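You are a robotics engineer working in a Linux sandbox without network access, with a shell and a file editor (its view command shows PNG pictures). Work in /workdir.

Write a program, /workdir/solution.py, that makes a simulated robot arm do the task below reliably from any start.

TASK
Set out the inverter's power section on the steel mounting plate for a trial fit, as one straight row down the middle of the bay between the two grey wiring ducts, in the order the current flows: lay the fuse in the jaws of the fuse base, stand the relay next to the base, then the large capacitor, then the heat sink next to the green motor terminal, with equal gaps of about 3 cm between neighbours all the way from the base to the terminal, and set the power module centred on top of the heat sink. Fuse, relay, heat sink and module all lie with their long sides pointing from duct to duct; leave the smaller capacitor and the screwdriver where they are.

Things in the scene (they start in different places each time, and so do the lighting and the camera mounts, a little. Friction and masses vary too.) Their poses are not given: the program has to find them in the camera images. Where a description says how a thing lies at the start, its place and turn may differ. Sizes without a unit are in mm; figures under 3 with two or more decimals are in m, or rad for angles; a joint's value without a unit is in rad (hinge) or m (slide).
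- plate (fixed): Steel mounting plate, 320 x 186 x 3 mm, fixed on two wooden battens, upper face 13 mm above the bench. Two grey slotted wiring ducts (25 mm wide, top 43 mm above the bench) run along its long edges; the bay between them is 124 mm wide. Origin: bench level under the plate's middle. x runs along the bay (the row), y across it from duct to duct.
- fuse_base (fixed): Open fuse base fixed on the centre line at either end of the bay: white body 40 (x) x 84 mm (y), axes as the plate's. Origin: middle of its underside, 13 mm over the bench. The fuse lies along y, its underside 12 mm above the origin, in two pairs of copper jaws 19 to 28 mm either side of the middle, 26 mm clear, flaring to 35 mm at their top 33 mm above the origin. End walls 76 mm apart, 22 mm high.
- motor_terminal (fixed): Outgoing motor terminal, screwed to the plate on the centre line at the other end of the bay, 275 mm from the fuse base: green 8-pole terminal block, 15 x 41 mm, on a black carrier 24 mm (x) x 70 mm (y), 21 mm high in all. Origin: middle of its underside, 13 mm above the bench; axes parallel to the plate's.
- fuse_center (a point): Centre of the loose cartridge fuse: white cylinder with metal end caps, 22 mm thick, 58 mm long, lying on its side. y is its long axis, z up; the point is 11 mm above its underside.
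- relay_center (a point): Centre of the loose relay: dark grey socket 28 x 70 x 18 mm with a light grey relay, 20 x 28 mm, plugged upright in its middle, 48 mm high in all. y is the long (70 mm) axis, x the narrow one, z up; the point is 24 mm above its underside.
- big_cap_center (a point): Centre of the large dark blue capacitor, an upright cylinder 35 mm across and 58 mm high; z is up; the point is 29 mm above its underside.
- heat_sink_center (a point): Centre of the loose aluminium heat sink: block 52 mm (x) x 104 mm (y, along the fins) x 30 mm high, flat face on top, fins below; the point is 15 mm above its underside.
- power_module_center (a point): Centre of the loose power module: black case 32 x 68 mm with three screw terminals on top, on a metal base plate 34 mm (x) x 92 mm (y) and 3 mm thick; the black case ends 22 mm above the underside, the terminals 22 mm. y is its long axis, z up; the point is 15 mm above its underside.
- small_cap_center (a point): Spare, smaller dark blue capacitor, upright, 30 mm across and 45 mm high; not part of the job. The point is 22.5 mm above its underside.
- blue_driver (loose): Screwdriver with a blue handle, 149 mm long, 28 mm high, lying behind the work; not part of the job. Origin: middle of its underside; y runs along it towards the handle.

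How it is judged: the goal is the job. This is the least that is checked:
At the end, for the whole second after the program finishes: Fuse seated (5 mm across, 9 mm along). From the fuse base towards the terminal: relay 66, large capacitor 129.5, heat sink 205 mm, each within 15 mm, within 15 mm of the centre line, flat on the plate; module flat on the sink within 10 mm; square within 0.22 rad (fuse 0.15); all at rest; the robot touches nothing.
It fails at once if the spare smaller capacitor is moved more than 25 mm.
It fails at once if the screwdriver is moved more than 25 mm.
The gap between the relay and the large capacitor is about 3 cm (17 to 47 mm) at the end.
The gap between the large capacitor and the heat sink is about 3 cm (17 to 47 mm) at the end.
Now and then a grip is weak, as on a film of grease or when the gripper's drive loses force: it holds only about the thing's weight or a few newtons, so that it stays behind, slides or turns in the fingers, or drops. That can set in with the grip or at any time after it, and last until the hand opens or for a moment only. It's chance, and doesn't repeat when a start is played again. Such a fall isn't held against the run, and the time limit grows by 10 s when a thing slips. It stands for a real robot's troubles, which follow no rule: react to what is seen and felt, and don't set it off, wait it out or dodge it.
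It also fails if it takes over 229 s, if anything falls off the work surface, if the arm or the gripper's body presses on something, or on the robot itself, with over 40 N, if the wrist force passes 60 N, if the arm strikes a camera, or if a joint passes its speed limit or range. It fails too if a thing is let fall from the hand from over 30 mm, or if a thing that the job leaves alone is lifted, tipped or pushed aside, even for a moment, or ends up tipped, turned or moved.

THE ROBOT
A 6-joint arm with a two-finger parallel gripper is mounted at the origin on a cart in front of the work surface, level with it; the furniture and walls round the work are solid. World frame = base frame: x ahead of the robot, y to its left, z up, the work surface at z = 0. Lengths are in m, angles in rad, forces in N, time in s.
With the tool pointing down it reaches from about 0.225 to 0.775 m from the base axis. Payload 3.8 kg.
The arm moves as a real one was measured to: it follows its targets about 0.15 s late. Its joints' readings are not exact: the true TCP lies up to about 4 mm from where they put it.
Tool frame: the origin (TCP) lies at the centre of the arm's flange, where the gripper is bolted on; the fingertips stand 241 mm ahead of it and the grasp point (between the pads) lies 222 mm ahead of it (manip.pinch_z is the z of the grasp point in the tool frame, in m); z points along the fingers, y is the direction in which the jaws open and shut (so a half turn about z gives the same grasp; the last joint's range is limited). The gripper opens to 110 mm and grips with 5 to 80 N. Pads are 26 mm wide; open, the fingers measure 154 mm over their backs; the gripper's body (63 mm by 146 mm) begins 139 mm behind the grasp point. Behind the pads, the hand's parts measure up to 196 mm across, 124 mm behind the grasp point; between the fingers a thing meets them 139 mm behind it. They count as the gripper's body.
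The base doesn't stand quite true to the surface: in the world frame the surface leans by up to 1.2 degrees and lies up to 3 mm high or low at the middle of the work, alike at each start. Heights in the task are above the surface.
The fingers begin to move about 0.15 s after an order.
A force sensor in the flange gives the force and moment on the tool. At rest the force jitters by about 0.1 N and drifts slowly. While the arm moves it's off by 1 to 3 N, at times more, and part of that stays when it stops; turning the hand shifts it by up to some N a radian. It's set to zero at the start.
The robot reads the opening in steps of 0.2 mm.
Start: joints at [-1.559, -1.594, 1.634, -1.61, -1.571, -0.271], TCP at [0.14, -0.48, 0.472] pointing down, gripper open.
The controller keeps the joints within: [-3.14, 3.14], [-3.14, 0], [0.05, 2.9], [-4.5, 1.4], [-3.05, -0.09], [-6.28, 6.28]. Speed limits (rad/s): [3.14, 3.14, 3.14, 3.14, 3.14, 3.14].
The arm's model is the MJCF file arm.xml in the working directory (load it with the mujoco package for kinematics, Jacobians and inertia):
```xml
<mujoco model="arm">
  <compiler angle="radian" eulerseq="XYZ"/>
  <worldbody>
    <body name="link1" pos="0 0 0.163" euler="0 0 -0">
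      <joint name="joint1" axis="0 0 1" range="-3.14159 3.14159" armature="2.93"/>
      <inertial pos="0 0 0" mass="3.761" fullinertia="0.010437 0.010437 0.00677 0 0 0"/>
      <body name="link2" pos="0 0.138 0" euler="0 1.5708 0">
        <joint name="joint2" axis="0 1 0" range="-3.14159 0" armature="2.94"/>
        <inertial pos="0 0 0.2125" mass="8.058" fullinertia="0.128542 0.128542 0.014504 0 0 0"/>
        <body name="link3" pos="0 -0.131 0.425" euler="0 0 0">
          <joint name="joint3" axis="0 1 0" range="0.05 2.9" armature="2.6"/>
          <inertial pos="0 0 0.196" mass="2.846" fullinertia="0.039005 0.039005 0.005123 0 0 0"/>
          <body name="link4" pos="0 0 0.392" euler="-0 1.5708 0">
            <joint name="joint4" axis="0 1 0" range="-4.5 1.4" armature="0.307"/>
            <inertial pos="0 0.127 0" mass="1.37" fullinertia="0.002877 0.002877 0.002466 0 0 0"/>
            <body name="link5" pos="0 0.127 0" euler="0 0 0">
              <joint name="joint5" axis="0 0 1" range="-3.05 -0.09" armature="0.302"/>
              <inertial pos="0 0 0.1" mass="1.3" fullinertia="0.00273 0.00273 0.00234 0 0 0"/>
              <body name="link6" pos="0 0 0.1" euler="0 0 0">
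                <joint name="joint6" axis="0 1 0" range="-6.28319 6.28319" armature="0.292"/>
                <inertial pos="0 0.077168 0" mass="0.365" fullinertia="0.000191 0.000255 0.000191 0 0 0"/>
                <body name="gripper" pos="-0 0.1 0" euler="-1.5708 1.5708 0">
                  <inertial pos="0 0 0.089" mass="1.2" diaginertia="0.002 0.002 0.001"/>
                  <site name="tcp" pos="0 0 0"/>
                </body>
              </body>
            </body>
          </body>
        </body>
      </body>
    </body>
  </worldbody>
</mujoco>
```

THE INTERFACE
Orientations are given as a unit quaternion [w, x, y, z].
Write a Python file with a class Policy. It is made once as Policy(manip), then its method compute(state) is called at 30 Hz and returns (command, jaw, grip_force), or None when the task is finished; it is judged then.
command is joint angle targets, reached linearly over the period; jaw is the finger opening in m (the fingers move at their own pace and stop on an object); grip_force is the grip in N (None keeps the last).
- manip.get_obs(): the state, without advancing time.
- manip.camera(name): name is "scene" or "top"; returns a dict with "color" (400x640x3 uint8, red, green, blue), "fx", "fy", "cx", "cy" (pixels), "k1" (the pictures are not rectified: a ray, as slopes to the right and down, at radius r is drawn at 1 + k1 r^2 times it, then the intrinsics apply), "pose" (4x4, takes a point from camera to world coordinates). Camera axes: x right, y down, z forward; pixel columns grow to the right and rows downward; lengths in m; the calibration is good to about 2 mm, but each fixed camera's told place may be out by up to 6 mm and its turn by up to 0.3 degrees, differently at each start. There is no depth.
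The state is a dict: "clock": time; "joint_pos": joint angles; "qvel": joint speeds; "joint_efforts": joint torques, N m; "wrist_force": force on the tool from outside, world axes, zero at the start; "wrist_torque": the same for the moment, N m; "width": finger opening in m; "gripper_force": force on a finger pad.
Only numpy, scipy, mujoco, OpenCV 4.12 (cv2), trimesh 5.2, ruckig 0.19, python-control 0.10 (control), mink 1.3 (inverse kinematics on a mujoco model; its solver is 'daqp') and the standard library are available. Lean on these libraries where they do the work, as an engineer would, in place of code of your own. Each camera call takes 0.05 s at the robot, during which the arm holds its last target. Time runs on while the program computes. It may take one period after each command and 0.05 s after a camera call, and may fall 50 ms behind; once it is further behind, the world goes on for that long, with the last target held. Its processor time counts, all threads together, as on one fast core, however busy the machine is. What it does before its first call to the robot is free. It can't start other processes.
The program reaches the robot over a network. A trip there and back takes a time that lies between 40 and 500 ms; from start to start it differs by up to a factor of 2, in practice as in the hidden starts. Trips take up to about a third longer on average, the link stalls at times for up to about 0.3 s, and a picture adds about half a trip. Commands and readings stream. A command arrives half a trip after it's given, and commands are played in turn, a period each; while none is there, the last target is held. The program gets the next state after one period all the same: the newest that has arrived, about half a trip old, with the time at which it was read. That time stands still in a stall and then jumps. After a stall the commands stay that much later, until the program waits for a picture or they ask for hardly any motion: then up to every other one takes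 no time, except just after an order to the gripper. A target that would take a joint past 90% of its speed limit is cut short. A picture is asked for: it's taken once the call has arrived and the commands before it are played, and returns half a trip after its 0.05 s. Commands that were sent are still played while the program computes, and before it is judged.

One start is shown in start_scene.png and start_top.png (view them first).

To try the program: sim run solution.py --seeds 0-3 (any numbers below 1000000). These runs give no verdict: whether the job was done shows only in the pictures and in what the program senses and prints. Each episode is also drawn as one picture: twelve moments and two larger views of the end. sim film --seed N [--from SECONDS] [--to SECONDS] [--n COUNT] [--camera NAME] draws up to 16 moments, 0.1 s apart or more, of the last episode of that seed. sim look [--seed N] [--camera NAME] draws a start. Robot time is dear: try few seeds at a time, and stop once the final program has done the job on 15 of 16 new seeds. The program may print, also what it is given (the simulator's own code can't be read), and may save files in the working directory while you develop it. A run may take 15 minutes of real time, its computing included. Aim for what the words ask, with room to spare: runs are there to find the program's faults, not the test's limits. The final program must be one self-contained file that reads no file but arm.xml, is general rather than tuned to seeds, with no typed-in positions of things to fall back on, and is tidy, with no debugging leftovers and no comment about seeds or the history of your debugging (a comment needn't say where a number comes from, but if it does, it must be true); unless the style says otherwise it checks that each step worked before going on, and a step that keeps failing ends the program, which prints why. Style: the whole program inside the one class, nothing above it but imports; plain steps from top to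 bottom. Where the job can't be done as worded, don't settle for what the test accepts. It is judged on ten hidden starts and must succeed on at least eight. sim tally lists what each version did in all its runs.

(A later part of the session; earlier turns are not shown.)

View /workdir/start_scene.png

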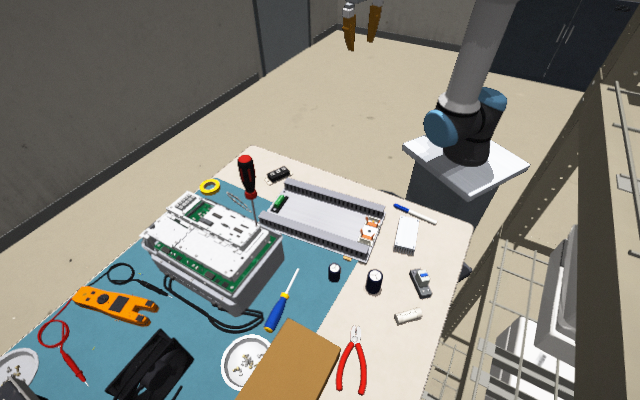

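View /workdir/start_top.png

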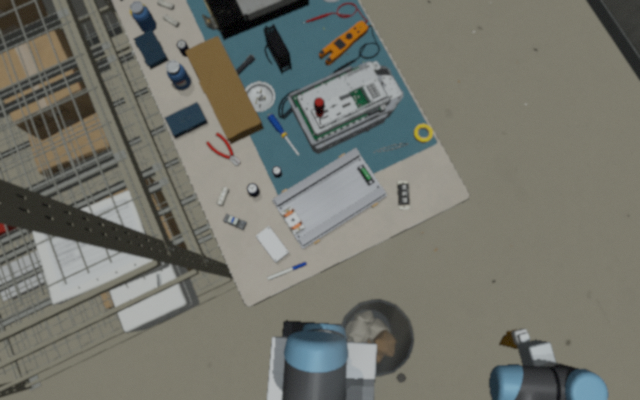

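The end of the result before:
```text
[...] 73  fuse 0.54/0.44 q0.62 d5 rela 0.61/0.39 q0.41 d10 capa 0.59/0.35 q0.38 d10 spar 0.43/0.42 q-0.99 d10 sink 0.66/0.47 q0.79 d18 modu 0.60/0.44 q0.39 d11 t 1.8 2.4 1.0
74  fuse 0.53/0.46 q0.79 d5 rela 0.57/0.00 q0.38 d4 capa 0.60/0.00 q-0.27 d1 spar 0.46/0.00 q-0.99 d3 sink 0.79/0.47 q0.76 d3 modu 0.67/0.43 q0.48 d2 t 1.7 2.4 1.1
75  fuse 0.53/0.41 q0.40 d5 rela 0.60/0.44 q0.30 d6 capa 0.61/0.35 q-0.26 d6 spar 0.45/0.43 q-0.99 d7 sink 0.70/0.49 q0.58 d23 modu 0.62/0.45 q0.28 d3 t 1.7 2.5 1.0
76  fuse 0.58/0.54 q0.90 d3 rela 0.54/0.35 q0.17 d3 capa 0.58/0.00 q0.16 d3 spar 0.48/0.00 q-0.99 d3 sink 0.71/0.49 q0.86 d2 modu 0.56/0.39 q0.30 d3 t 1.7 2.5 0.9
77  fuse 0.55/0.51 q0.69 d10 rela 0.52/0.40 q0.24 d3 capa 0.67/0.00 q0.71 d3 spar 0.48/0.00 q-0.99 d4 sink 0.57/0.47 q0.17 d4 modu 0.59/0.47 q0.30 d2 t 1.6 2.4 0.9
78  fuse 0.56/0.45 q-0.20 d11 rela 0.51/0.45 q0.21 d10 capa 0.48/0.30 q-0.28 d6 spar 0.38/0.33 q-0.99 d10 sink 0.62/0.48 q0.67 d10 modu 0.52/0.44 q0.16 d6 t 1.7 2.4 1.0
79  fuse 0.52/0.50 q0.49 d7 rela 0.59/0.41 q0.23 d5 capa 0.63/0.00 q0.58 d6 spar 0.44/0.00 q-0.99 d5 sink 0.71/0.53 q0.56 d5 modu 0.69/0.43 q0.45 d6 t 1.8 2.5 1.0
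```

```bash
cd /workdir; cat > dev/wrap.py <<'E'


import pickle, time, traceback
np.set_printoptions(precision=1, suppress=True, linewidth=200)
Base = Policy
class Tap:
    def __init__(s, m): s.m = m; s.pics = []
    def camera(s, n):
        c = s.m.camera(n); s.pics.append((n, dict(c))); return c
class Policy(Base):
    def __init__(s, m):
        super().__init__(Tap(m)); s.log = []; s.snaps = []
    def say(s, *a): print('%.1f' % s.state['clock'], *a)
    def snap(s, what, *a):
        s.snaps.append((what, a, len(s.manip.pics), pickle.dumps({k: getattr(s, k, None) for k in ('bench', 'mount', 'pose', 'hand_sights', 'touches', 'state', 'q', 'hand', 'start')}), {n: {k: (v.astype(np.float16) if k == 'empty' else v) for k, v in c.items() if k != 'image'} for n, c in s.cams.items()}))
    def compute(s, st):
        try: r = super().compute(st)
        except Exception: print(traceback.format_exc()); r = None
        if r is None:
            fn = 'data/run_%d.pkl' % int(abs(s.manip.pics[0][1]['pose'][0, 3]) * 1e7)
            try:
                for n in s.holds: s.say('END', n, s.err(n))
            except Exception: pass
            print(fn); pickle.dump((s.log, s.manip.pics, s.snaps), open(fn, 'wb'))
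        else: s.log.append((st, r))
        return r
    def err(s, n):
        e = np.linalg.solve(s.goal(n), s.pose[n]); return 'mm %s yaw %.3f up %.3f q %.2f' % (e[:3, 3] * 1000, np.arctan(e[1, 0] / e[0, 0]) * (n != 'capacitor'), e[2, 2], s.evidence(n, s.pose[n])[1])
    def sight_hand(s): s.snap('sight'); super().sight_hand()
    def calibrate(s, parts):
        s.snap('cal', parts); super().calibrate(parts)
        if parts: s.say('cal z@.55 %.1f' % (1000 * (s.bench @ [.55, 0, 0, 1])[2]), 'slope', s.bench[2, :2] * 1000, 'sights', len(s.hand_sights))
    def pick(s, plan):
        t = s.state['clock']; r = yield from super().pick(plan)
        s.say('pick', plan['name'], 'from %.1f' % t, plan['pick'][:3, 3] * 1000, 'lean %.2f %.2f' % tuple(np.arccos(np.clip(-plan[k][2, 2], -1, 1)) for k in ('pick', 'place')), 'open %.0f w %.1f/%.0f f %.1f' % (1000 * plan['opening'], 1000 * s.state['width'], 1000 * plan['width'], s.state['gripper_force']), 'to', plan['place'][:3, 3] * 1000); return r
    def feel(s, *a, **k):
        r = yield from super().feel(*a, **k); s.say('  feel', None if r is None else r * 1000, 'w %.1f f %.1f' % (1000 * s.state['width'], s.state['gripper_force'])); return r
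    def follow_parts(s, n, g):
        s.snap('follow', n, g); old = dict(s.pose); super().follow_parts(n, g)
        for k in s.holds:
            if s.pose[k] is not old[k]: s.say('  seen', k, s.err(k))
E
cat > dev/go.sh <<'E'
cd /workdir; cat solution.py dev/wrap.py $2 > dev/logged.py; sim run dev/logged.py --seeds $1
E
time bash dev/go.sh 0
```

```text
seed 0: ran (108.29 s, 10.48 s of it while the program computed)
  peaks (forces smoothed over 0.04 s; joint_speed as a share of its limit): {'wrist_N': 27.91, 'joint_speed': 0.78}
  printed:
    9.4   feel [617.2 -44.7  13. ] w 0.5 f 6.7
    15.1   feel [556.6 103.4  15. ] w 0.5 f 6.0
    19.3 cal z@.55 0.2 slope [ 5.1 17.5] sights 6
    28.8 pick fuse from 19.3 [ 556.9 -181.8    4. ] lean 0.00 0.00 open 34 w 20.0/22 f 15.0 to [636.1 -87.8  29. ]
    35.6   feel [636.1 -87.8  31. ] w 19.9 f 15.0
    38.7   seen fuse mm [ 3.8 -0.9  0. ] yaw 0.009 up 1.000 q 0.74
    44.6 pick relay from 38.7 [569.4 288.6  22. ] lean 0.00 0.00 open 38 w 19.9/20 f 15.0 to [610.6 -26.9  35. ]
    49.8   feel [610.6 -26.9  35.4] w 19.9 f 15.0
    52.8   seen relay mm [1.1 0.6 0. ] yaw 0.014 up 1.000 q 0.83
    58.9 pick sink from 52.8 [499.3 336.9   7. ] lean 0.00 0.00 open 64 w 50.2/52 f 15.0 to [556.9 101.3  20. ]
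    63.8   feel [556.9 101.3  20.4] w 50.2 f 15.0
    67.0   seen sink mm [1.4 0.  0. ] yaw 0.010 up 1.000 q 0.91
    73.2 pick capacitor from 67.0 [620.5 351.8  24. ] lean 0.00 0.00 open 53 w 32.6/35 f 15.0 to [586.   31.6  37. ]
    78.5   feel [586.   31.6  37.4] w 32.6 f 15.0
    81.5   seen capacitor mm [2.1 0.1 0. ] yaw 0.000 up 1.000 q 0.70
    87.7 pick module from 81.5 [395.1 225.4   5. ] lean 0.00 0.00 open 50 w 32.2/32 f 7.8 to [556.3 102.6  48. ]
    The module slipped from the fingers.
    90.4   seen module mm [177.7  99.  -43. ] yaw -0.262 up 1.000 q 0.72
    96.5 pick module from 90.4 [395.1 226.7   5. ] lean 0.00 0.00 open 50 w 31.4/32 f 15.0 to [556.3 102.6  48. ]
    101.3   feel [556.3 102.6  48.2] w 31.4 f 15.0
    104.2   seen sink mm [ 1.4 -0.5  0. ] yaw 0.008 up 1.000 q 0.77
    104.2   seen module mm [ 1.1  0.9 -0. ] yaw 0.018 up 1.000 q 0.68
    All five parts are seen in place.
    104.2 END fuse mm [ 3.8 -0.9  0. ] yaw 0.009 up 1.000 q 0.73
    104.2 END relay mm [1.1 0.6 0. ] yaw 0.014 up 1.000 q 0.83
    104.2 END capacitor mm [2.1 0.1 0. ] yaw 0.000 up 1.000 q 0.72
    104.2 END sink mm [ 1.4 -0.5  0. ] yaw 0.008 up 1.000 q 0.77
    104.2 END module mm [ 1.1  0.9 -0. ] yaw 0.018 up 1.000 q 0.68
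    data/run_2676357.pkl
seed 0 drawn, picture: /workdir/pics/film_4_0.png
1 run

real	1m4.703s
user	0m0.026s
sys	0m0.011s
```

View /workdir/pics/film_4_0.png

```bash
cd /workdir; cat > dev/rep.py <<'E'
from off import *
def restore(fn,i):
    log,pics,snaps=pickle.load(open(fn,'rb')) if isinstance(fn,str) else fn
    what,a,k,b,cams=snaps[i];p=Policy(None);p.__dict__.update(pickle.loads(b))
    def mk(cams):
        o={}
        for n,c in cams.items():
            c=dict(c);c['image']=c['color']/c['white']
            if 'empty' in c:c['empty']=c['empty'].astype(np.float32)
            o[n]=c
        return o
    p.cams=mk(cams);p.earlier=mk(snaps[i-1][4]);p.manip=M(dict(pics[k:k+2]));return p,what,a
E
cat > dev/t5.py <<'E'
from rep import *
R=pickle.load(open(sys.argv[1],'rb'))
p,_,a=restore(R,4);p.calibrate(*a);print(p.misses[:18],p.misses[18:50].reshape(2,-1),p.misses[50:],sep='\n')
p,_,a=restore(R,3);p.calibrate(*a);print(p.misses);print([[round(float(x),2) for x,_ in o] for o in p.find_parts()]);pickle.dump((p.bench,p.mount),open('data/cal0.pkl','wb'))
def crop(c,shape,P,f=10,r=22):
    x,y=p.project(c,P[:3,3]).astype(int)-r;im=cv2.resize(c['color'][y:y+2*r,x:x+2*r],None,fx=f,fy=f,interpolation=cv2.INTER_CUBIC);o=im.copy()
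    for s in shape: cv2.polylines(im,[cv2.convexHull((((p.project(c,p.apply(P,s['points']))-[x,y]+.5)*f-.5)*16).astype(np.int32))],True,(255,0,0),1,cv2.LINE_AA,4)
    return im
A=[]
for i in range(2):
    p,_,_=restore(R,i);f=p.fit
    def g(c,sh,*a):
        P=f(c,sh,*a);A.append(crop(c[0],sh,P));return P
    p.fit=g;p.sight_hand()
p,_,a=restore(R,5);p.follow_parts(*a)
B=[crop(c,p.shape['fuse'],p.pose['fuse']) for c in p.cams.values()]+[crop(c,p.shape['base'],p.fixtures(p.pose['plate'])[0][1]) for c in p.cams.values()]
save('dev/a.png',np.vstack([np.hstack(A),np.hstack(B)]))
for st,r in R[0][::2]:
    if 33.5<st['clock']<36.6 or 86.8<st['clock']<88.6:
        p.state=st;print('%.2f'%st['clock'],p.felt_hand()[:3,3]*1000,st['wrist_force'],'%.1f %.1f'%(st['width']*1000,st['gripper_force']),r[1])
E
python dev/t5.py data/run_2676357.pkl
```

View /workdir/dev/a.png

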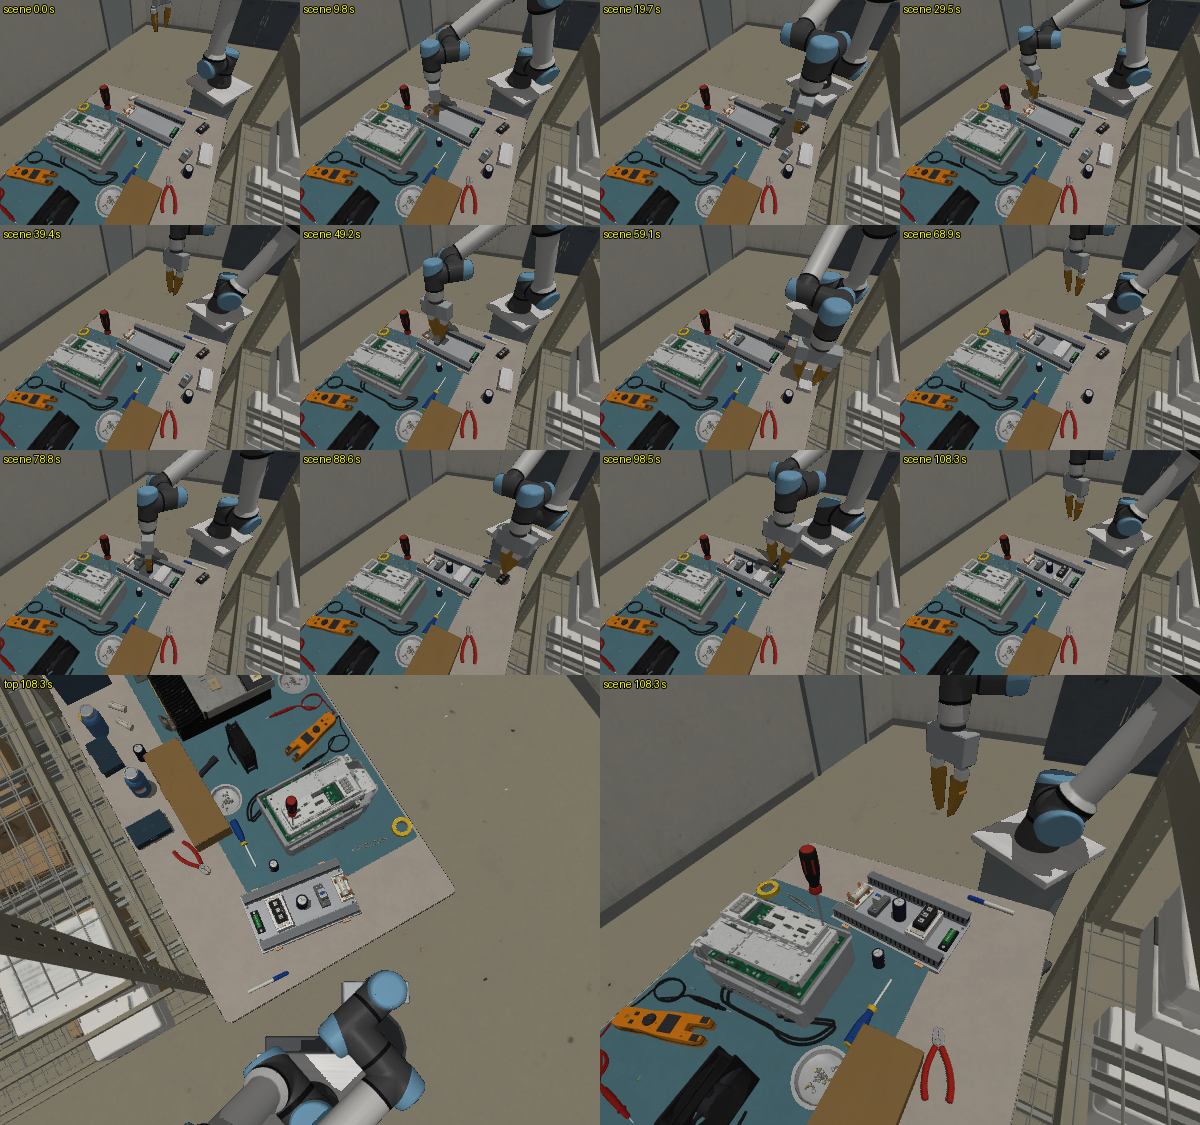

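```text
[ 0.075  0.795 -0.018  0.105 -0.994 -0.297 -0.352  1.311 -0.426 -0.026 -1.357  0.121 -0.255  1.165 -0.337  0.911  2.783 -0.089]
[[-0.78  -0.582  0.356  0.12  -1.279  0.179 -0.244 -0.456 -0.056 -0.443  1.566  0.699 -0.389 -0.664  0.288  0.991]
 [ 0.036 -1.688  0.087  0.354 -0.771 -2.626  0.15  -0.392  0.201 -0.228  0.104  1.678  0.199 -0.62  -0.465  1.082]]
[ 0.494 -0.783  1.279 19.268  0.073 -0.255 -1.006  2.145 -0.046  3.534 -0.011 -0.338  0.582 -0.233]
[-0.006  0.832 -0.23   0.14  -0.878 -1.512 -0.851  1.011 -0.426 -0.502 -0.465  0.467  0.199  0.905  0.164  0.933  2.888 -0.103 -1.16  -0.121  0.299 -0.12  -0.414 -1.68   0.22   0.148  0.601 -0.391  0.941 19.349  0.047
 -0.685 -1.083  2.138 -0.111  2.172  0.127 -0.405  0.367 -0.041]
[[0.72, 0.5, 0.49, 0.43], [0.84, 0.45, 0.38, 0.36], [0.86, 0.61, 0.45, 0.39], [0.74, 0.7, 0.45, 0.36], [0.9, 0.56, 0.4, 0.39], [0.84, 0.6, 0.41, 0.37]]
33.54 [636.032 -87.758  40.829] [  7.606 -10.426  -0.344] 20.0 15.0 0.0
33.60 [636.025 -87.836  40.492] [  8.553 -10.892  -0.693] 20.0 15.0 0.0
33.66 [636.043 -87.77   40.207] [  7.97  -10.674  -0.689] 20.0 15.0 0.0
33.74 [636.034 -87.793  39.934] [  7.892 -10.714  -1.119] 20.0 15.0 0.0
33.81 [636.055 -87.78   39.685] [  8.421 -10.434  -0.168] 20.0 15.0 0.0
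33.88 [636.045 -87.778  39.286] [  8.247 -10.917  -0.059] 20.9 4.4 0.0
33.94 [636.072 -87.776  38.861] [  8.039 -10.91   -0.112] 19.9 15.0 0.0
33.99 [636.068 -87.798  38.511] [  8.312 -11.449  -0.36 ] 19.9 15.0 0.0
34.08 [636.064 -87.821  37.898] [  8.006 -10.702  -0.234] 19.9 15.0 0.0
34.12 [636.059 -87.807  37.605] [  8.097 -10.994  -0.042] 19.9 15.0 0.0
34.21 [636.077 -87.814  37.223] [  7.962 -10.838  -0.154] 19.9 15.0 0.0
34.27 [636.072 -87.804  36.924] [  8.376 -11.162  -0.091] 19.9 15.0 0.0
34.34 [636.054 -87.785  36.591] [  8.855 -10.771  -0.246] 19.9 15.0 0.0
34.40 [636.047 -87.76   36.281] [  8.715 -11.165  -0.643] 19.9 15.0 0.0
34.47 [636.043 -87.853  35.901] [  8.64  -11.197  -0.46 ] 19.9 15.0 0.0
34.53 [636.049 -87.81   35.451] [  7.874 -11.121   0.124] 19.9 15.0 0.0
34.60 [636.04  -87.789  35.013] [  8.259 -11.091   0.274] 19.9 15.0 0.0
34.67 [636.051 -87.81   34.602] [  8.257 -10.472   0.651] 19.9 15.0 0.0
34.73 [636.06  -87.815  34.36 ] [  8.453 -10.532   0.425] 19.9 15.0 0.0
34.81 [636.076 -87.8    33.933] [  8.753 -10.747   0.295] 19.9 15.0 0.0
34.88 [636.051 -87.818  33.59 ] [  8.272 -10.197   0.718] 19.9 15.0 0.0
34.93 [636.047 -87.811  33.29 ] [  8.616 -10.594  -0.233] 19.9 15.0 0.0
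35.01 [636.085 -87.798  32.898] [  8.631 -10.849  -0.58 ] 19.9 15.0 0.0
35.08 [636.084 -87.824  32.472] [  8.552 -10.952  -0.314] 19.9 15.0 0.0
35.13 [636.052 -87.767  32.093] [  9.024 -10.854  -0.633] 19.9 15.0 0.0
35.20 [636.074 -87.846  31.74 ] [  8.095 -10.446   0.068] 19.9 15.0 0.0
35.27 [636.121 -87.814  31.364] [  7.988 -10.602   1.039] 19.9 15.0 0.0
35.33 [636.21  -87.818  31.131] [  8.144 -10.393   1.882] 19.9 15.0 0.0
35.41 [636.263 -87.793  30.857] [  8.456 -10.246   2.825] 19.9 15.0 0.0
35.48 [636.368 -87.775  30.592] [  8.031 -10.043   3.348] 19.9 15.0 0.0
35.54 [636.456 -87.8    30.357] [  7.724 -10.21    6.83 ] 19.9 15.0 0.0
35.61 [636.495 -87.799  30.167] [ 5.828 -9.789 10.382] 19.9 15.0 0.0
35.67 [636.555 -87.788  30.039] [ 4.749 -9.444 13.776] 19.9 15.0 0.034
35.73 [636.614 -87.813  29.948] [ 3.7   -9.147 16.801] 19.9 15.0 0.034
35.81 [636.75  -87.892  29.835] [ 3.587 -9.14  18.387] 19.9 15.0 0.034
35.87 [636.8   -87.978  29.778] [ 2.777 -9.259 19.696] 19.9 15.0 0.034
35.93 [636.771 -87.979  29.862] [ 3.115 -9.673 17.126] 19.9 15.0 0.034
36.01 [636.615 -87.92   30.272] [  7.556 -10.498   7.235] 19.9 15.0 0.034
36.08 [636.521 -87.911  30.623] [  8.8   -11.258   3.74 ] 19.9 15.0 0.034
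36.14 [636.422 -87.959  30.838] [  8.652 -11.066   2.764] 19.9 15.0 0.034
36.20 [636.233 -87.881  30.786] [  8.017 -11.257   0.36 ] 27.4 0.0 0.034
36.27 [636.116 -87.813  30.715] [  8.183 -10.767   0.329] 32.3 0.0 0.034
36.34 [636.091 -87.812  30.712] [  8.582 -10.642   0.012] 33.7 0.0 0.034
36.39 [636.084 -87.805  30.752] [  8.71  -10.881   0.082] 33.9 0.0 0.034
36.47 [636.073 -87.816  30.77 ] [  8.558 -10.697   0.09 ] 34.0 0.0 0.034
36.52 [636.073 -87.79   30.724] [  8.332 -10.693   0.073] 34.0 0.0 0.034
36.59 [636.084 -87.821  30.75 ] [  8.509 -10.606   0.407] 34.0 0.0 0.034
86.86 [395.162 225.362   5.034] [  7.693 -13.078   0.415] 50.1 0.0 0.0
86.92 [395.121 225.354   5.002] [  7.641 -12.774   0.61 ] 50.1 0.0 0.0
87.00 [395.131 225.35    5.009] [  7.61  -12.915   0.412] 50.1 0.0 0.0
87.05 [395.15  225.361   5.001] [  7.937 -12.806   0.145] 50.1 0.0 0.0
87.12 [395.144 225.352   5.002] [  7.727 -13.154   0.579] 50.1 0.0 0.0
87.20 [395.129 225.343   4.995] [  7.374 -12.68    0.496] 38.3 0.0 0.0
87.27 [395.142 225.357   4.996] [  7.943 -12.834   0.099] 31.4 15.0 0.0
87.33 [395.13  225.385   4.996] [  7.817 -12.589   0.482] 31.4 15.0 0.0
87.39 [395.138 225.392   5.015] [  7.842 -12.813   0.171] 31.4 15.0 0.0
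87.46 [395.158 225.353   5.01 ] [  7.696 -12.65    0.273] 32.2 8.5 0.0
87.53 [395.132 225.353   4.992] [  7.851 -12.893   0.121] 32.2 7.8 0.0
87.60 [395.108 225.377   4.977] [  7.833 -12.868   0.015] 32.2 7.8 0.0
87.67 [395.098 225.375   4.987] [  7.602 -13.053   0.246] 32.2 7.8 0.0
87.72 [395.13  225.359   4.986] [  7.568 -12.894  -0.113] 32.2 7.8 0.0
87.79 [395.159 225.366   5.016] [  7.707 -12.74    0.22 ] 32.2 7.8 0.0
87.87 [395.089 225.352   4.968] [  7.483 -13.037   0.143] 32.2 7.8 0.0
87.93 [395.127 225.359   4.974] [  7.825 -12.495   0.314] 32.2 7.8 0.0
88.00 [395.136 225.377   5.008] [  7.701 -13.21    0.351] 32.2 7.8 0.0
88.06 [395.149 225.359   5.018] [  7.673 -12.778   0.19 ] 32.2 7.8 0.0
88.13 [395.113 225.359   4.99 ] [  8.045 -12.686  -0.131] 32.2 7.8 0.0
88.20 [395.033 225.335   5.141] [  8.119 -12.836  -1.226] 32.2 7.8 0.0
88.27 [394.956 225.29    6.234] [  8.611 -13.727  -2.247] 32.2 7.8 0.0
88.33 [394.875 225.247   9.536] [  7.053 -12.771  -2.289] 31.9 7.8 0.0
88.38 [394.795 225.255  14.044] [  8.269 -13.414  -3.245] 31.4 7.8 0.0
88.47 [394.951 225.315  25.889] [  7.778 -12.493  -0.866] 15.4 0.0 0.0
88.53 [395.214 225.374  38.604] [  5.906 -11.705  -0.554] 3.9 0.0 0.0
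```

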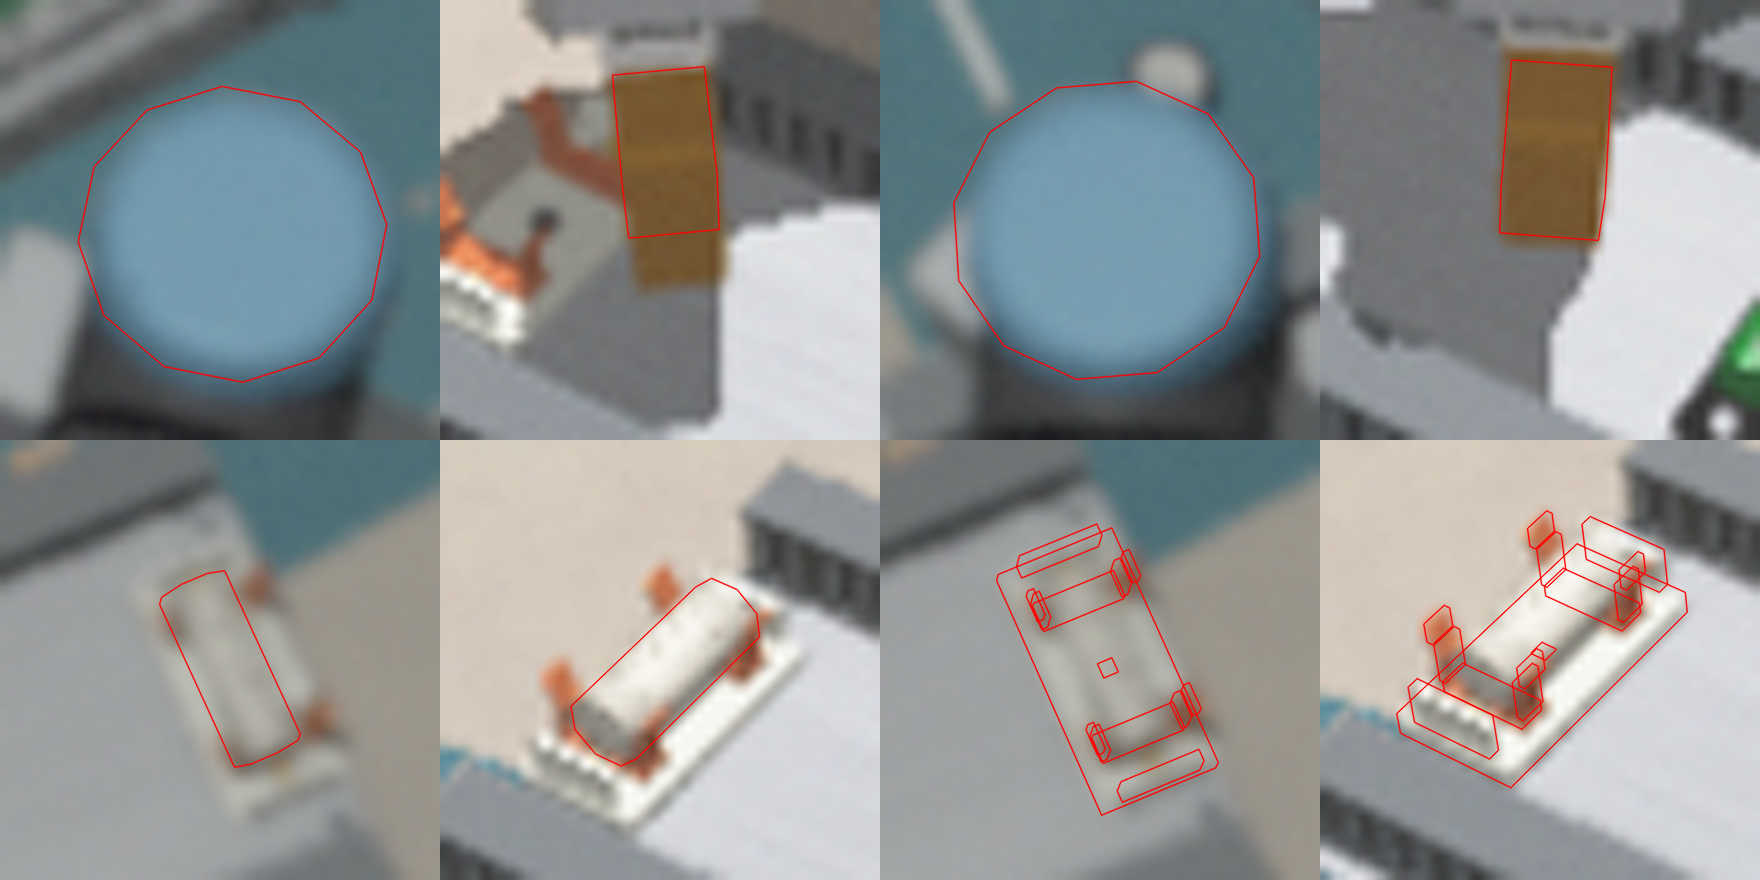

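```bash
cd /workdir; cat > dev/ed.py <<'E'
def rep(a,b,f='/workdir/solution.py'):
    s=open(f).read();assert s.count(a)==1,(s.count(a),a);open(f,'w').write(s.replace(a,b))
def meth(name,new,f='/workdir/solution.py'):
    import re
    s=open(f).read();a=s.index('    def %s('%name);b=a+re.search(r'\n\n    (def |@|# ---)',s[a:]).start()
    open(f,'w').write(s[:a]+new.strip('\n')+s[b:])
E
PYTHONPATH=dev python - <<'E'
from ed import *
meth('sight_hand','''
    def sight_hand(self):
        """Note where the top camera sees the wrist's blue cap, and the scene camera the shut fingertips."""
        tips = self.felt_hand() @ self.DOWN
        top, scene = self.picture("top"), self.picture("scene")

        cap = self.apply(tips, [0, 0, self.WRIST_CAP])
        alike = abs(top["image"] / (self.sample(top, top["image"], cap) + 1e-3) - 1).max(-1) < 0.16
        alike = cv2.morphologyEx(alike.astype(np.uint8), cv2.MORPH_OPEN, np.ones((5, 5)))
        _, labels, stats, centres = cv2.connectedComponentsWithStats(alike)
        blob = self.sample(top, labels, cap)
        across = stats[blob, 2:4] * np.linalg.norm(cap - top["pose"][:3, 3]) / top["fx"]
        if np.all(abs(across - 0.066) < 0.012):
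            self.hand_sights.append(("top", self.apply(self.bench, cap), centres[blob]))

        shape = self.shape["fingers"]
        brown = shape[0]["colour"]
        hue = scene["image"] / (scene["image"].sum(-1, keepdims=True) + 1e-3) - brown / brown.sum()
        plain = np.where(np.linalg.norm(hue, axis=-1, keepdims=True) < 0.075, brown, 1).astype(np.float32)
        score, seen = self.match_near([{**scene, "image": plain}], shape, tips, 0.02)
        if score > 0.4:
            seen = self.fit([scene], shape, seen, (0, 1))
            self.hand_sights.append(("scene", (self.bench @ tips)[:3, 3], self.project(scene, seen[:3, 3])))
''')
rep('''            "wrist": [can(73, -0.5, 0, (0.77, 1.05, 1.27))],
''','')
rep('square * [13, 22, 0] + [0, 0, 42], (0.57, 0.44, 0.22)','square * [13, 9, 0] + [0, 0, 16], (0.6, 0.45, 0.18)')
rep('force > 0.5 * self.GRIP','force > 0.9 * self.GRIP')
rep('([0.004, 0.007, 0.003], 0.12)','([0.007, 0.007, 0.003], 0.12)')
f='/workdir/dev/off.py'
s=open(f).read();a=s.index('        pt=np.array');b=s.index('t1=time')
s=s[:a]+'''        B,Mo=pickle.load(open('data/cal0.pkl','rb'))
        p.hand_sights=[(n,pt,p.project({**p.cams[n],'pose':p.cams[n]['told']@Mo[n]},pt)) for n in p.cams for pt in np.array([[.6,-.05,.03],[.55,.1,.03],[.5,.3,.03]])];p.touches=list(p.apply(B,[[.58,-.07,.013],[.52,.08,.013]]))
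        p.calibrate([]);'''+s[b:]
open(f,'w').write(s)
rep("p,_,a=restore(R,3);","HS=[]\nfor i in range(3):\n    p,_,_=restore(R,i);p.hand_sights=[];p.sight_hand();HS+=p.hand_sights\np,_,a=restore(R,3);p.hand_sights=HS;",'dev/t5.py')
rep("range(2):","(0,1,2,2):",'dev/t5.py')
E
python dev/t5.py data/run_2676357.pkl | head -7;python dev/off.py "range(80)" | sort -n
```

```text
[ 0.075  0.795 -0.018  0.105 -0.994 -0.297 -0.352  1.311 -0.426 -0.026 -1.357  0.121 -0.255  1.165 -0.337  0.911  2.783 -0.089]
[[-0.78  -0.582  0.356  0.12  -1.279  0.179 -0.244 -0.456 -0.056 -0.443  1.566  0.699 -0.389 -0.664  0.288  0.991]
 [ 0.036 -1.688  0.087  0.354 -0.771 -2.626  0.15  -0.392  0.201 -0.228  0.104  1.678  0.199 -0.62  -0.465  1.082]]
[ 0.494 -0.783  1.279 19.268  0.073 -0.255 -1.006  2.145 -0.046  3.534 -0.011 -0.338  0.582 -0.233]
[ 0.154  0.704  1.01   0.181 -0.613 -1.797 -1.163  0.85  -1.729 -0.161 -0.738  0.836  0.193  0.872  0.154  0.965  1.185  0.666 -0.245 -0.568 -0.24   0.184  0.265 -0.658 -0.237 -0.063 -0.66   0.008  0.439 -0.607 -2.039
 25.324  0.563  1.032  1.078  0.476  0.178  0.046]
[[0.75, 0.5, 0.48, 0.42], [0.84, 0.45, 0.39, 0.37], [0.84, 0.61, 0.45, 0.39], [0.74, 0.72, 0.44, 0.36], [0.89, 0.54, 0.4, 0.39], [0.85, 0.57, 0.41, 0.39]]
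0  fuse 0.75/0.57 q0.83 d2 rela 0.84/0.36 q0.86 d2 capa 0.86/0.00 q0.70 d2 spar 0.72/0.00 q-0.98 d1 sink 0.89/0.33 q0.92 d2 modu 0.86/0.00 q0.72 d2 t 1.5 2.4 0.6
1  fuse 0.71/0.49 q0.83 d1 rela 0.82/0.00 q0.84 d1 capa 0.86/0.00 q0.82 d1 spar 0.69/0.00 q-0.98 d2 sink 0.70/0.57 q0.54 d2 modu 0.88/0.38 q0.76 d1 t 1.5 2.4 0.7
2  fuse 0.64/0.50 q0.59 d1 rela 0.66/0.00 q0.83 d2 capa 0.83/0.44 q0.79 d2 spar 0.72/0.48 q-0.98 d1 sink 0.84/0.46 q0.89 d2 modu 0.73/0.00 q0.65 d1 t 1.5 2.4 0.7
3  fuse 0.73/0.49 q0.80 d4 rela 0.86/0.00 q0.82 d1 capa 0.87/0.00 q0.79 d2 spar 0.72/0.00 q-0.98 d2 sink 0.86/0.47 q0.94 d1 modu 0.74/0.36 q0.58 d2 t 1.6 2.4 0.7
4  fuse 0.61/0.49 q0.88 d4 rela 0.87/0.36 q0.81 d2 capa 0.89/0.00 q0.73 d2 spar 0.70/0.00 q-0.97 d2 sink 0.80/0.54 q0.89 d1 modu 0.88/0.37 q0.74 d1 t 1.6 2.5 0.6
5  fuse 0.59/0.49 q0.89 d6 rela 0.87/0.00 q0.80 d1 capa 0.87/0.00 q0.78 d1 spar 0.68/0.00 q-0.98 d0 sink 0.82/0.57 q0.91 d1 modu 0.87/0.37 q0.74 d1 t 1.6 2.4 0.7
6  fuse 0.61/0.57 q0.86 d5 rela 0.86/0.40 q0.82 d1 capa 0.84/0.00 q0.70 d1 spar 0.66/0.00 q-0.98 d1 sink 0.81/0.00 q0.90 d1 modu 0.86/0.42 q0.72 d1 t 1.6 2.4 0.6
7  fuse 0.63/0.48 q0.91 d1 rela 0.86/0.50 q0.82 d0 capa 0.89/0.00 q0.80 d3 spar 0.70/0.00 q-0.98 d1 sink 0.84/0.00 q0.88 d2 modu 0.86/0.40 q0.74 d2 t 1.6 2.5 0.7
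8  fuse 0.60/0.47 q0.84 d3 rela 0.86/0.42 q0.85 d1 capa 0.85/0.00 q0.68 d1 spar 0.68/0.00 q-0.98 d1 sink 0.86/0.34 q0.98 d1 modu 0.89/0.38 q0.76 d0 t 1.7 2.4 0.5
9  fuse 0.65/0.43 q0.89 d3 rela 0.86/0.42 q0.81 d1 capa 0.88/0.00 q0.73 d3 spar 0.71/0.00 q-0.98 d2 sink 0.84/0.30 q0.90 d2 modu 0.84/0.00 q0.73 d2 t 1.6 2.4 0.6
10  fuse 0.69/0.54 q0.82 d1 rela 0.84/0.00 q0.84 d2 capa 0.83/0.00 q0.65 d3 spar 0.67/0.00 q-0.99 d1 sink 0.90/0.32 q0.95 d2 modu 0.85/0.36 q0.69 d1 t 1.6 2.4 0.7
11  fuse 0.63/0.46 q0.66 d1 rela 0.71/0.36 q0.86 d0 capa 0.87/0.00 q0.74 d2 spar 0.74/0.00 q-0.98 d1 sink 0.78/0.00 q0.96 d1 modu 0.82/0.00 q0.76 d2 t 1.6 2.4 0.7
12  fuse 0.63/0.50 q0.80 d3 rela 0.85/0.49 q0.80 d1 capa 0.89/0.00 q0.80 d3 spar 0.70/0.46 q-0.98 d2 sink 0.79/0.33 q0.67 d2 modu 0.86/0.36 q0.72 d1 t 1.5 2.4 0.6
13  fuse 0.70/0.49 q0.86 d1 rela 0.88/0.45 q0.85 d1 capa 0.87/0.00 q0.79 d1 spar 0.74/0.00 q-0.98 d0 sink 0.90/0.53 q0.95 d1 modu 0.76/0.36 q0.56 d1 t 1.6 2.4 0.7
14  fuse 0.68/0.50 q0.80 d5 rela 0.82/0.31 q0.80 d1 capa 0.85/0.00 q0.68 d1 spar 0.70/0.00 q-0.98 d1 sink 0.85/0.55 q0.92 d1 modu 0.82/0.44 q0.66 d1 t 1.6 2.4 0.7
15  fuse 0.51/0.43 q-0.17 d7 rela 0.86/0.00 q0.82 d1 capa 0.86/0.00 q0.76 d1 spar 0.66/0.00 q-0.90 d1 sink 0.81/0.42 q0.91 d1 modu 0.86/0.37 q0.66 d1 t 1.7 2.5 0.7
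16  fuse 0.62/0.53 q0.86 d2 rela 0.84/0.00 q0.82 d2 capa 0.85/0.50 q0.80 d3 spar 0.73/0.55 q-0.98 d1 sink 0.84/0.00 q0.93 d4 modu 0.87/0.38 q0.74 d1 t 1.6 2.3 0.6
17  fuse 0.70/0.41 q0.81 d3 rela 0.88/0.46 q0.84 d1 capa 0.86/0.00 q0.79 d1 spar 0.68/0.50 q-0.98 d2 sink 0.75/0.50 q0.47 d1 modu 0.85/0.00 q0.68 d2 t 1.7 2.4 0.6
18  fuse 0.73/0.56 q0.77 d5 rela 0.86/0.43 q0.81 d1 capa 0.88/0.00 q0.77 d1 spar 0.70/0.00 q-0.98 d1 sink 0.80/0.54 q0.67 d3 modu 0.86/0.37 q0.77 d1 t 1.6 2.4 0.6
19  fuse 0.68/0.00 q0.83 d3 rela 0.88/0.00 q0.84 d1 capa 0.88/0.00 q0.76 d1 spar 0.68/0.00 q-0.98 d1 sink 0.90/0.40 q0.95 d2 modu 0.83/0.36 q0.74 d1 t 1.6 2.4 0.6
20  fuse 0.73/0.55 q0.72 d2 rela 0.61/0.61 q0.78 d7 capa 0.76/0.00 q0.73 d3 spar 0.72/0.45 q-0.98 d1 sink 0.77/0.61 q0.77 d3 modu 0.62/0.48 q0.76 d1 t 1.6 2.4 0.8
21  fuse 0.65/0.49 q0.81 d1 rela 0.85/0.00 q0.78 d1 capa 0.80/0.00 q0.75 d3 spar 0.68/0.00 q-0.98 d2 sink 0.85/0.49 q0.91 d4 modu 0.86/0.36 q0.70 d2 t 1.6 2.4 0.6
22  fuse 0.50/0.00 q-0.18 d8 rela 0.85/0.00 q0.83 d2 capa 0.88/0.00 q0.67 d0 spar 0.67/0.00 q-0.96 d1 sink 0.87/0.00 q0.96 d2 modu 0.85/0.42 q0.71 d1 t 1.6 2.4 0.8
23  fuse 0.79/0.52 q0.85 d2 rela 0.68/0.00 q0.80 d1 capa 0.89/0.37 q0.73 d1 spar 0.72/0.00 q-0.98 d2 sink 0.72/0.00 q0.89 d1 modu 0.80/0.00 q0.78 d1 t 1.6 2.4 0.8
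24  fuse 0.51/0.44 q-0.21 d10 rela 0.86/0.37 q0.78 d2 capa 0.82/0.00 q0.77 d3 spar 0.70/0.00 q-0.97 d1 sink 0.73/0.47 q0.86 d3 modu 0.84/0.36 q0.79 d1 t 1.6 2.4 0.7
25  fuse 0.76/0.54 q0.82 d2 rela 0.76/0.42 q0.87 d2 capa 0.83/0.00 q0.69 d1 spar 0.69/0.00 q-0.98 d1 sink 0.86/0.00 q0.90 d1 modu 0.79/0.00 q0.71 d1 t 1.6 2.4 0.6
26  fuse 0.68/0.51 q0.81 d2 rela 0.86/0.43 q0.83 d1 capa 0.84/0.00 q0.81 d2 spar 0.70/0.42 q-0.98 d1 sink 0.76/0.00 q0.64 d2 modu 0.85/0.37 q0.72 d0 t 1.5 2.4 0.6
27  fuse 0.65/0.50 q0.82 d3 rela 0.84/0.00 q0.86 d1 capa 0.87/0.00 q0.85 d2 spar 0.71/0.00 q-0.98 d1 sink 0.83/0.00 q0.91 d2 modu 0.85/0.37 q0.79 d2 t 1.6 2.4 0.7
28  fuse 0.68/0.51 q0.93 d2 rela 0.88/0.00 q0.81 d2 capa 0.89/0.00 q0.68 d2 spar 0.72/0.00 q-0.98 d2 sink 0.89/0.50 q0.91 d2 modu 0.82/0.37 q0.75 d1 t 1.6 2.4 0.7
29  fuse 0.71/0.00 q0.82 d2 rela 0.88/0.00 q0.82 d1 capa 0.73/0.00 q0.60 d3 spar 0.74/0.00 q-0.98 d1 sink 0.91/0.34 q0.97 d1 modu 0.88/0.37 q0.74 d2 t 1.6 2.4 0.7
30  fuse 0.67/0.53 q0.75 d2 rela 0.66/0.43 q0.81 d2 capa 0.86/0.00 q0.77 d2 spar 0.73/0.42 q-0.98 d1 sink 0.81/0.58 q0.92 d3 modu 0.79/0.00 q0.71 d0 t 1.5 2.4 0.7
31  fuse 0.63/0.48 q0.88 d1 rela 0.75/0.40 q0.80 d2 capa 0.85/0.00 q0.72 d2 spar 0.68/0.45 q-0.98 d1 sink 0.85/0.29 q0.88 d1 modu 0.87/0.00 q0.74 d1 t 1.7 2.4 0.8
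32  fuse 0.51/0.41 q-0.19 d9 rela 0.87/0.00 q0.82 d2 capa 0.88/0.00 q0.76 d1 spar 0.73/0.00 q-0.97 d1 sink 0.76/0.49 q0.84 d1 modu 0.85/0.37 q0.74 d2 t 1.6 2.4 0.8
33  fuse 0.61/0.53 q0.88 d3 rela 0.81/0.00 q0.80 d2 capa 0.84/0.00 q0.70 d1 spar 0.69/0.00 q-0.97 d2 sink 0.84/0.00 q0.90 d2 modu 0.84/0.00 q0.78 d1 t 1.6 2.4 0.7
34  fuse 0.66/0.47 q0.94 d1 rela 0.87/0.00 q0.84 d1 capa 0.86/0.00 q0.64 d2 spar 0.66/0.00 q-0.98 d1 sink 0.89/0.38 q0.97 d0 modu 0.71/0.37 q0.48 d1 t 1.6 2.4 0.7
35  fuse 0.61/0.00 q0.74 d2 rela 0.84/0.00 q0.79 d2 capa 0.82/0.00 q0.75 d0 spar 0.70/0.00 q-0.98 d1 sink 0.89/0.55 q0.93 d2 modu 0.77/0.35 q0.53 d2 t 1.6 2.4 0.6
36  fuse 0.63/0.49 q0.90 d1 rela 0.83/0.00 q0.83 d1 capa 0.88/0.00 q0.79 d1 spar 0.72/0.45 q-0.98 d2 sink 0.80/0.00 q0.82 d1 modu 0.87/0.36 q0.73 d1 t 1.7 2.5 0.8
37  fuse 0.66/0.50 q0.91 d6 rela 0.85/0.00 q0.79 d2 capa 0.87/0.00 q0.63 d3 spar 0.68/0.00 q-0.98 d1 sink 0.87/0.46 q0.89 d2 modu 0.85/0.44 q0.69 d1 t 1.5 2.4 0.7
38  fuse 0.60/0.51 q0.90 d0 rela 0.83/0.00 q0.76 d3 capa 0.83/0.00 q0.77 d2 spar 0.71/0.00 q-0.98 d1 sink 0.83/0.54 q0.88 d0 modu 0.86/0.36 q0.65 d1 t 1.6 2.5 0.7
39  fuse 0.62/0.49 q0.89 d3 rela 0.81/0.44 q0.84 d0 capa 0.85/0.00 q0.67 d1 spar 0.68/0.00 q-0.98 d1 sink 0.76/0.61 q0.62 d4 modu 0.85/0.36 q0.76 d1 t 1.6 2.5 0.7
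40  fuse 0.60/0.48 q0.83 d6 rela 0.86/0.00 q0.83 d1 capa 0.89/0.00 q0.80 d2 spar 0.73/0.00 q-0.98 d1 sink 0.87/0.47 q0.93 d2 modu 0.86/0.36 q0.75 d1 t 1.6 2.5 0.7
41  fuse 0.69/0.55 q0.83 d0 rela 0.86/0.39 q0.81 d1 capa 0.87/0.00 q0.79 d1 spar 0.73/0.00 q-0.98 d0 sink 0.91/0.53 q0.94 d1 modu 0.81/0.37 q0.56 d1 t 1.5 2.4 0.5
42  fuse 0.65/0.49 q0.92 d1 rela 0.81/0.00 q0.83 d1 capa 0.86/0.00 q0.80 d0 spar 0.66/0.00 q-0.98 d2 sink 0.85/0.54 q0.84 d2 modu 0.85/0.00 q0.64 d2 t 1.6 2.5 0.7
43  fuse 0.69/0.47 q0.91 d5 rela 0.88/0.00 q0.86 d2 capa 0.86/0.00 q0.72 d1 spar 0.67/0.00 q-0.98 d0 sink 0.87/0.00 q0.97 d0 modu 0.84/0.37 q0.71 d1 t 1.5 2.5 0.6
44  fuse 0.70/0.51 q0.76 d5 rela 0.76/0.41 q0.87 d3 capa 0.86/0.00 q0.75 d3 spar 0.73/0.00 q-0.98 d2 sink 0.85/0.42 q0.93 d0 modu 0.82/0.00 q0.75 d1 t 1.6 2.6 0.7
45  fuse 0.54/0.53 q0.73 d12 rela 0.74/0.00 q0.78 d1 capa 0.88/0.00 q0.82 d2 spar 0.70/0.00 q-0.98 d2 sink 0.80/0.32 q0.96 d1 modu 0.74/0.44 q0.65 d0 t 1.6 2.5 0.6
46  fuse 0.64/0.50 q0.88 d1 rela 0.87/0.00 q0.82 d3 capa 0.86/0.00 q0.78 d0 spar 0.66/0.00 q-0.98 d1 sink 0.88/0.41 q0.93 d1 modu 0.85/0.37 q0.69 d2 t 1.6 2.5 0.7
47  fuse 0.73/0.50 q0.90 d1 rela 0.88/0.00 q0.87 d1 capa 0.89/0.00 q0.84 d1 spar 0.73/0.00 q-0.98 d0 sink 0.88/0.42 q0.92 d2 modu 0.85/0.38 q0.75 d2 t 1.6 2.5 0.6
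48  fuse 0.62/0.43 q0.88 d1 rela 0.82/0.50 q0.80 d2 capa 0.87/0.00 q0.83 d1 spar 0.69/0.00 q-0.98 d1 sink 0.80/0.00 q0.73 d1 modu 0.89/0.37 q0.78 d0 t 1.6 2.5 0.7
49  fuse 0.66/0.49 q0.76 d5 rela 0.84/0.00 q0.84 d2 capa 0.87/0.00 q0.83 d1 spar 0.69/0.00 q-0.98 d0 sink 0.80/0.00 q0.77 d2 modu 0.87/0.44 q0.74 d1 t 1.6 2.5 0.6
50  fuse 0.77/0.53 q0.79 d3 rela 0.71/0.39 q0.87 d1 capa 0.79/0.00 q0.70 d2 spar 0.71/0.42 q-0.98 d1 sink 0.83/0.50 q0.91 d1 modu 0.83/0.36 q0.74 d1 t 1.6 2.5 0.7
51  fuse 0.49/0.43 q-0.15 d11 rela 0.85/0.46 q0.82 d0 capa 0.84/0.00 q0.79 d2 spar 0.67/0.00 q-0.98 d1 sink 0.82/0.55 q0.95 d1 modu 0.85/0.37 q0.73 d1 t 1.6 2.5 0.6
52  fuse 0.78/0.52 q0.74 d5 rela 0.74/0.44 q0.82 d1 capa 0.88/0.00 q0.77 d1 spar 0.72/0.00 q-0.99 d1 sink 0.74/0.38 q0.95 d4 modu 0.80/0.38 q0.76 d1 t 1.6 2.5 0.7
53  fuse 0.70/0.48 q0.87 d3 rela 0.84/0.00 q0.81 d2 capa 0.88/0.00 q0.79 d0 spar 0.72/0.00 q-0.98 d1 sink 0.74/0.53 q0.68 d3 modu 0.87/0.36 q0.79 d2 t 1.6 2.5 0.7
54  fuse 0.60/0.49 q0.79 d3 rela 0.87/0.00 q0.84 d1 capa 0.88/0.00 q0.68 d2 spar 0.68/0.00 q-0.98 d1 sink 0.87/0.52 q0.90 d1 modu 0.86/0.36 q0.67 d0 t 1.7 2.5 0.7
55  fuse 0.64/0.47 q0.80 d2 rela 0.83/0.00 q0.82 d1 capa 0.88/0.00 q0.65 d3 spar 0.71/0.00 q-0.98 d1 sink 0.90/0.39 q0.92 d1 modu 0.87/0.43 q0.72 d1 t 1.6 2.5 0.6
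56  fuse 0.70/0.53 q0.67 d2 rela 0.83/0.00 q0.86 d0 capa 0.86/0.00 q0.81 d3 spar 0.70/0.00 q-0.98 d1 sink 0.86/0.48 q0.94 d3 modu 0.71/0.00 q0.66 d4 t 1.6 2.4 0.7
57  fuse 0.65/0.51 q0.77 d2 rela 0.72/0.34 q0.60 d1 capa 0.85/0.00 q0.81 d1 spar 0.69/0.00 q-0.97 d0 sink 0.88/0.45 q0.94 d0 modu 0.87/0.36 q0.77 d1 t 1.5 2.5 0.6
58  fuse 0.54/0.49 q0.75 d10 rela 0.82/0.00 q0.86 d2 capa 0.80/0.00 q0.79 d1 spar 0.67/0.00 q-0.98 d1 sink 0.86/0.50 q0.94 d1 modu 0.85/0.40 q0.67 d2 t 1.6 2.4 0.8
59  fuse 0.61/0.51 q0.84 d1 rela 0.82/0.00 q0.80 d0 capa 0.86/0.00 q0.80 d1 spar 0.70/0.00 q-0.98 d1 sink 0.70/0.47 q0.41 d9 modu 0.86/0.38 q0.74 d1 t 1.6 2.6 0.9
60  fuse 0.66/0.50 q0.72 d2 rela 0.76/0.00 q0.84 d3 capa 0.83/0.00 q0.58 d2 spar 0.66/0.00 q-0.99 d1 sink 0.89/0.00 q0.95 d1 modu 0.87/0.00 q0.64 d1 t 1.6 2.5 0.6
61  fuse 0.60/0.50 q0.85 d3 rela 0.87/0.00 q0.82 d1 capa 0.87/0.00 q0.75 d2 spar 0.69/0.00 q-0.98 d2 sink 0.83/0.53 q0.90 d2 modu 0.84/0.41 q0.75 d1 t 1.6 2.5 0.7
62  fuse 0.51/0.42 q-0.14 d6 rela 0.87/0.40 q0.83 d0 capa 0.86/0.00 q0.81 d1 spar 0.70/0.00 q-0.93 d3 sink 0.82/0.40 q0.93 d2 modu 0.87/0.37 q0.76 d2 t 1.6 2.5 0.8
63  fuse 0.61/0.49 q0.78 d4 rela 0.82/0.56 q0.81 d1 capa 0.83/0.00 q0.77 d2 spar 0.68/0.00 q-0.98 d2 sink 0.91/0.00 q0.94 d2 modu 0.84/0.42 q0.74 d2 t 1.6 2.5 0.7
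64  fuse 0.52/0.41 q-0.14 d6 rela 0.83/0.36 q0.77 d0 capa 0.88/0.00 q0.78 d1 spar 0.73/0.00 q-0.97 d2 sink 0.81/0.00 q0.87 d2 modu 0.87/0.37 q0.72 d1 t 1.6 2.5 0.7
65  fuse 0.67/0.53 q0.76 d4 rela 0.78/0.00 q0.88 d2 capa 0.83/0.00 q0.64 d2 spar 0.73/0.00 q-0.98 d1 sink 0.85/0.57 q0.92 d2 modu 0.80/0.00 q0.73 d0 t 1.6 2.4 0.6
66  fuse 0.59/0.50 q0.75 d0 rela 0.81/0.00 q0.82 d2 capa 0.84/0.00 q0.81 d2 spar 0.70/0.00 q-0.98 d1 sink 0.84/0.46 q0.94 d0 modu 0.75/0.37 q0.44 d0 t 1.7 2.4 0.6
67  fuse 0.74/0.59 q0.87 d3 rela 0.81/0.43 q0.82 d2 capa 0.87/0.00 q0.76 d3 spar 0.72/0.00 q-0.99 d3 sink 0.86/0.00 q0.91 d1 modu 0.81/0.36 q0.74 d3 t 1.6 2.4 0.7
68  fuse 0.73/0.58 q0.74 d1 rela 0.81/0.35 q0.85 d2 capa 0.85/0.00 q0.63 d0 spar 0.66/0.00 q-0.99 d1 sink 0.86/0.00 q0.94 d1 modu 0.79/0.00 q0.67 d1 t 1.5 2.4 0.8
69  fuse 0.65/0.48 q0.74 d4 rela 0.84/0.00 q0.83 d0 capa 0.88/0.00 q0.71 d0 spar 0.69/0.00 q-0.98 d2 sink 0.82/0.55 q0.92 d0 modu 0.81/0.37 q0.58 d0 t 1.5 2.4 0.7
70  fuse 0.69/0.50 q0.76 d4 rela 0.72/0.46 q0.73 d1 capa 0.88/0.45 q0.77 d1 spar 0.70/0.47 q-0.98 d1 sink 0.86/0.55 q0.97 d3 modu 0.83/0.00 q0.72 d1 t 1.7 2.4 0.7
71  fuse 0.67/0.47 q0.87 d1 rela 0.89/0.46 q0.82 d0 capa 0.86/0.00 q0.77 d1 spar 0.70/0.00 q-0.98 d0 sink 0.78/0.00 q0.79 d3 modu 0.83/0.36 q0.67 d1 t 1.6 2.4 0.7
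72  fuse 0.66/0.50 q0.91 d8 rela 0.88/0.34 q0.83 d2 capa 0.87/0.00 q0.69 d2 spar 0.70/0.00 q-0.99 d1 sink 0.84/0.51 q0.92 d1 modu 0.85/0.46 q0.67 d2 t 1.6 2.4 0.7
73  fuse 0.65/0.49 q0.67 d1 rela 0.85/0.46 q0.84 d1 capa 0.84/0.00 q0.73 d1 spar 0.74/0.51 q-0.98 d1 sink 0.77/0.00 q0.86 d3 modu 0.86/0.37 q0.76 d2 t 1.6 2.4 0.7
74  fuse 0.65/0.48 q0.68 d5 rela 0.85/0.00 q0.79 d1 capa 0.86/0.00 q0.84 d1 spar 0.74/0.00 q-0.98 d1 sink 0.84/0.40 q0.93 d1 modu 0.84/0.41 q0.77 d1 t 1.6 2.5 0.7
75  fuse 0.66/0.43 q0.89 d0 rela 0.86/0.00 q0.79 d1 capa 0.90/0.00 q0.83 d1 spar 0.71/0.00 q-0.98 d1 sink 0.87/0.52 q0.92 d1 modu 0.84/0.36 q0.69 d1 t 1.6 2.4 0.6
76  fuse 0.71/0.54 q0.78 d5 rela 0.70/0.41 q0.80 d0 capa 0.87/0.00 q0.65 d1 spar 0.69/0.00 q-0.98 d1 sink 0.69/0.34 q0.96 d2 modu 0.78/0.37 q0.65 d1 t 1.6 2.4 0.7
77  fuse 0.65/0.49 q0.86 d7 rela 0.68/0.00 q0.82 d2 capa 0.82/0.00 q0.81 d1 spar 0.70/0.00 q-0.98 d1 sink 0.83/0.40 q0.92 d2 modu 0.84/0.41 q0.80 d1 t 1.5 2.4 0.7
78  fuse 0.61/0.54 q0.86 d4 rela 0.86/0.38 q0.81 d1 capa 0.87/0.00 q0.77 d1 spar 0.70/0.00 q-0.98 d1 sink 0.77/0.34 q0.78 d1 modu 0.87/0.37 q0.74 d1 t 1.6 2.4 0.6
79  fuse 0.69/0.49 q0.88 d5 rela 0.84/0.00 q0.85 d1 capa 0.87/0.00 q0.79 d2 spar 0.65/0.00 q-0.98 d1 sink 0.88/0.36 q0.95 d3 modu 0.84/0.35 q0.66 d1 t 1.6 2.5 0.7
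Traceback (most recent call last):
  File "/workdir/dev/t5.py", line 20, in <module>
    save('dev/a.png',np.vstack([np.hstack(A),np.hstack(B)]))
                     ~~~~~~~~~^^^^^^^^^^^^^^^^^^^^^^^^^^^^^
ValueError: all the input array dimensions except for the concatenation axis must match exactly, but along dimension 1, the array at index 0 has size 1320 and the array at index 1 has size 1760
```

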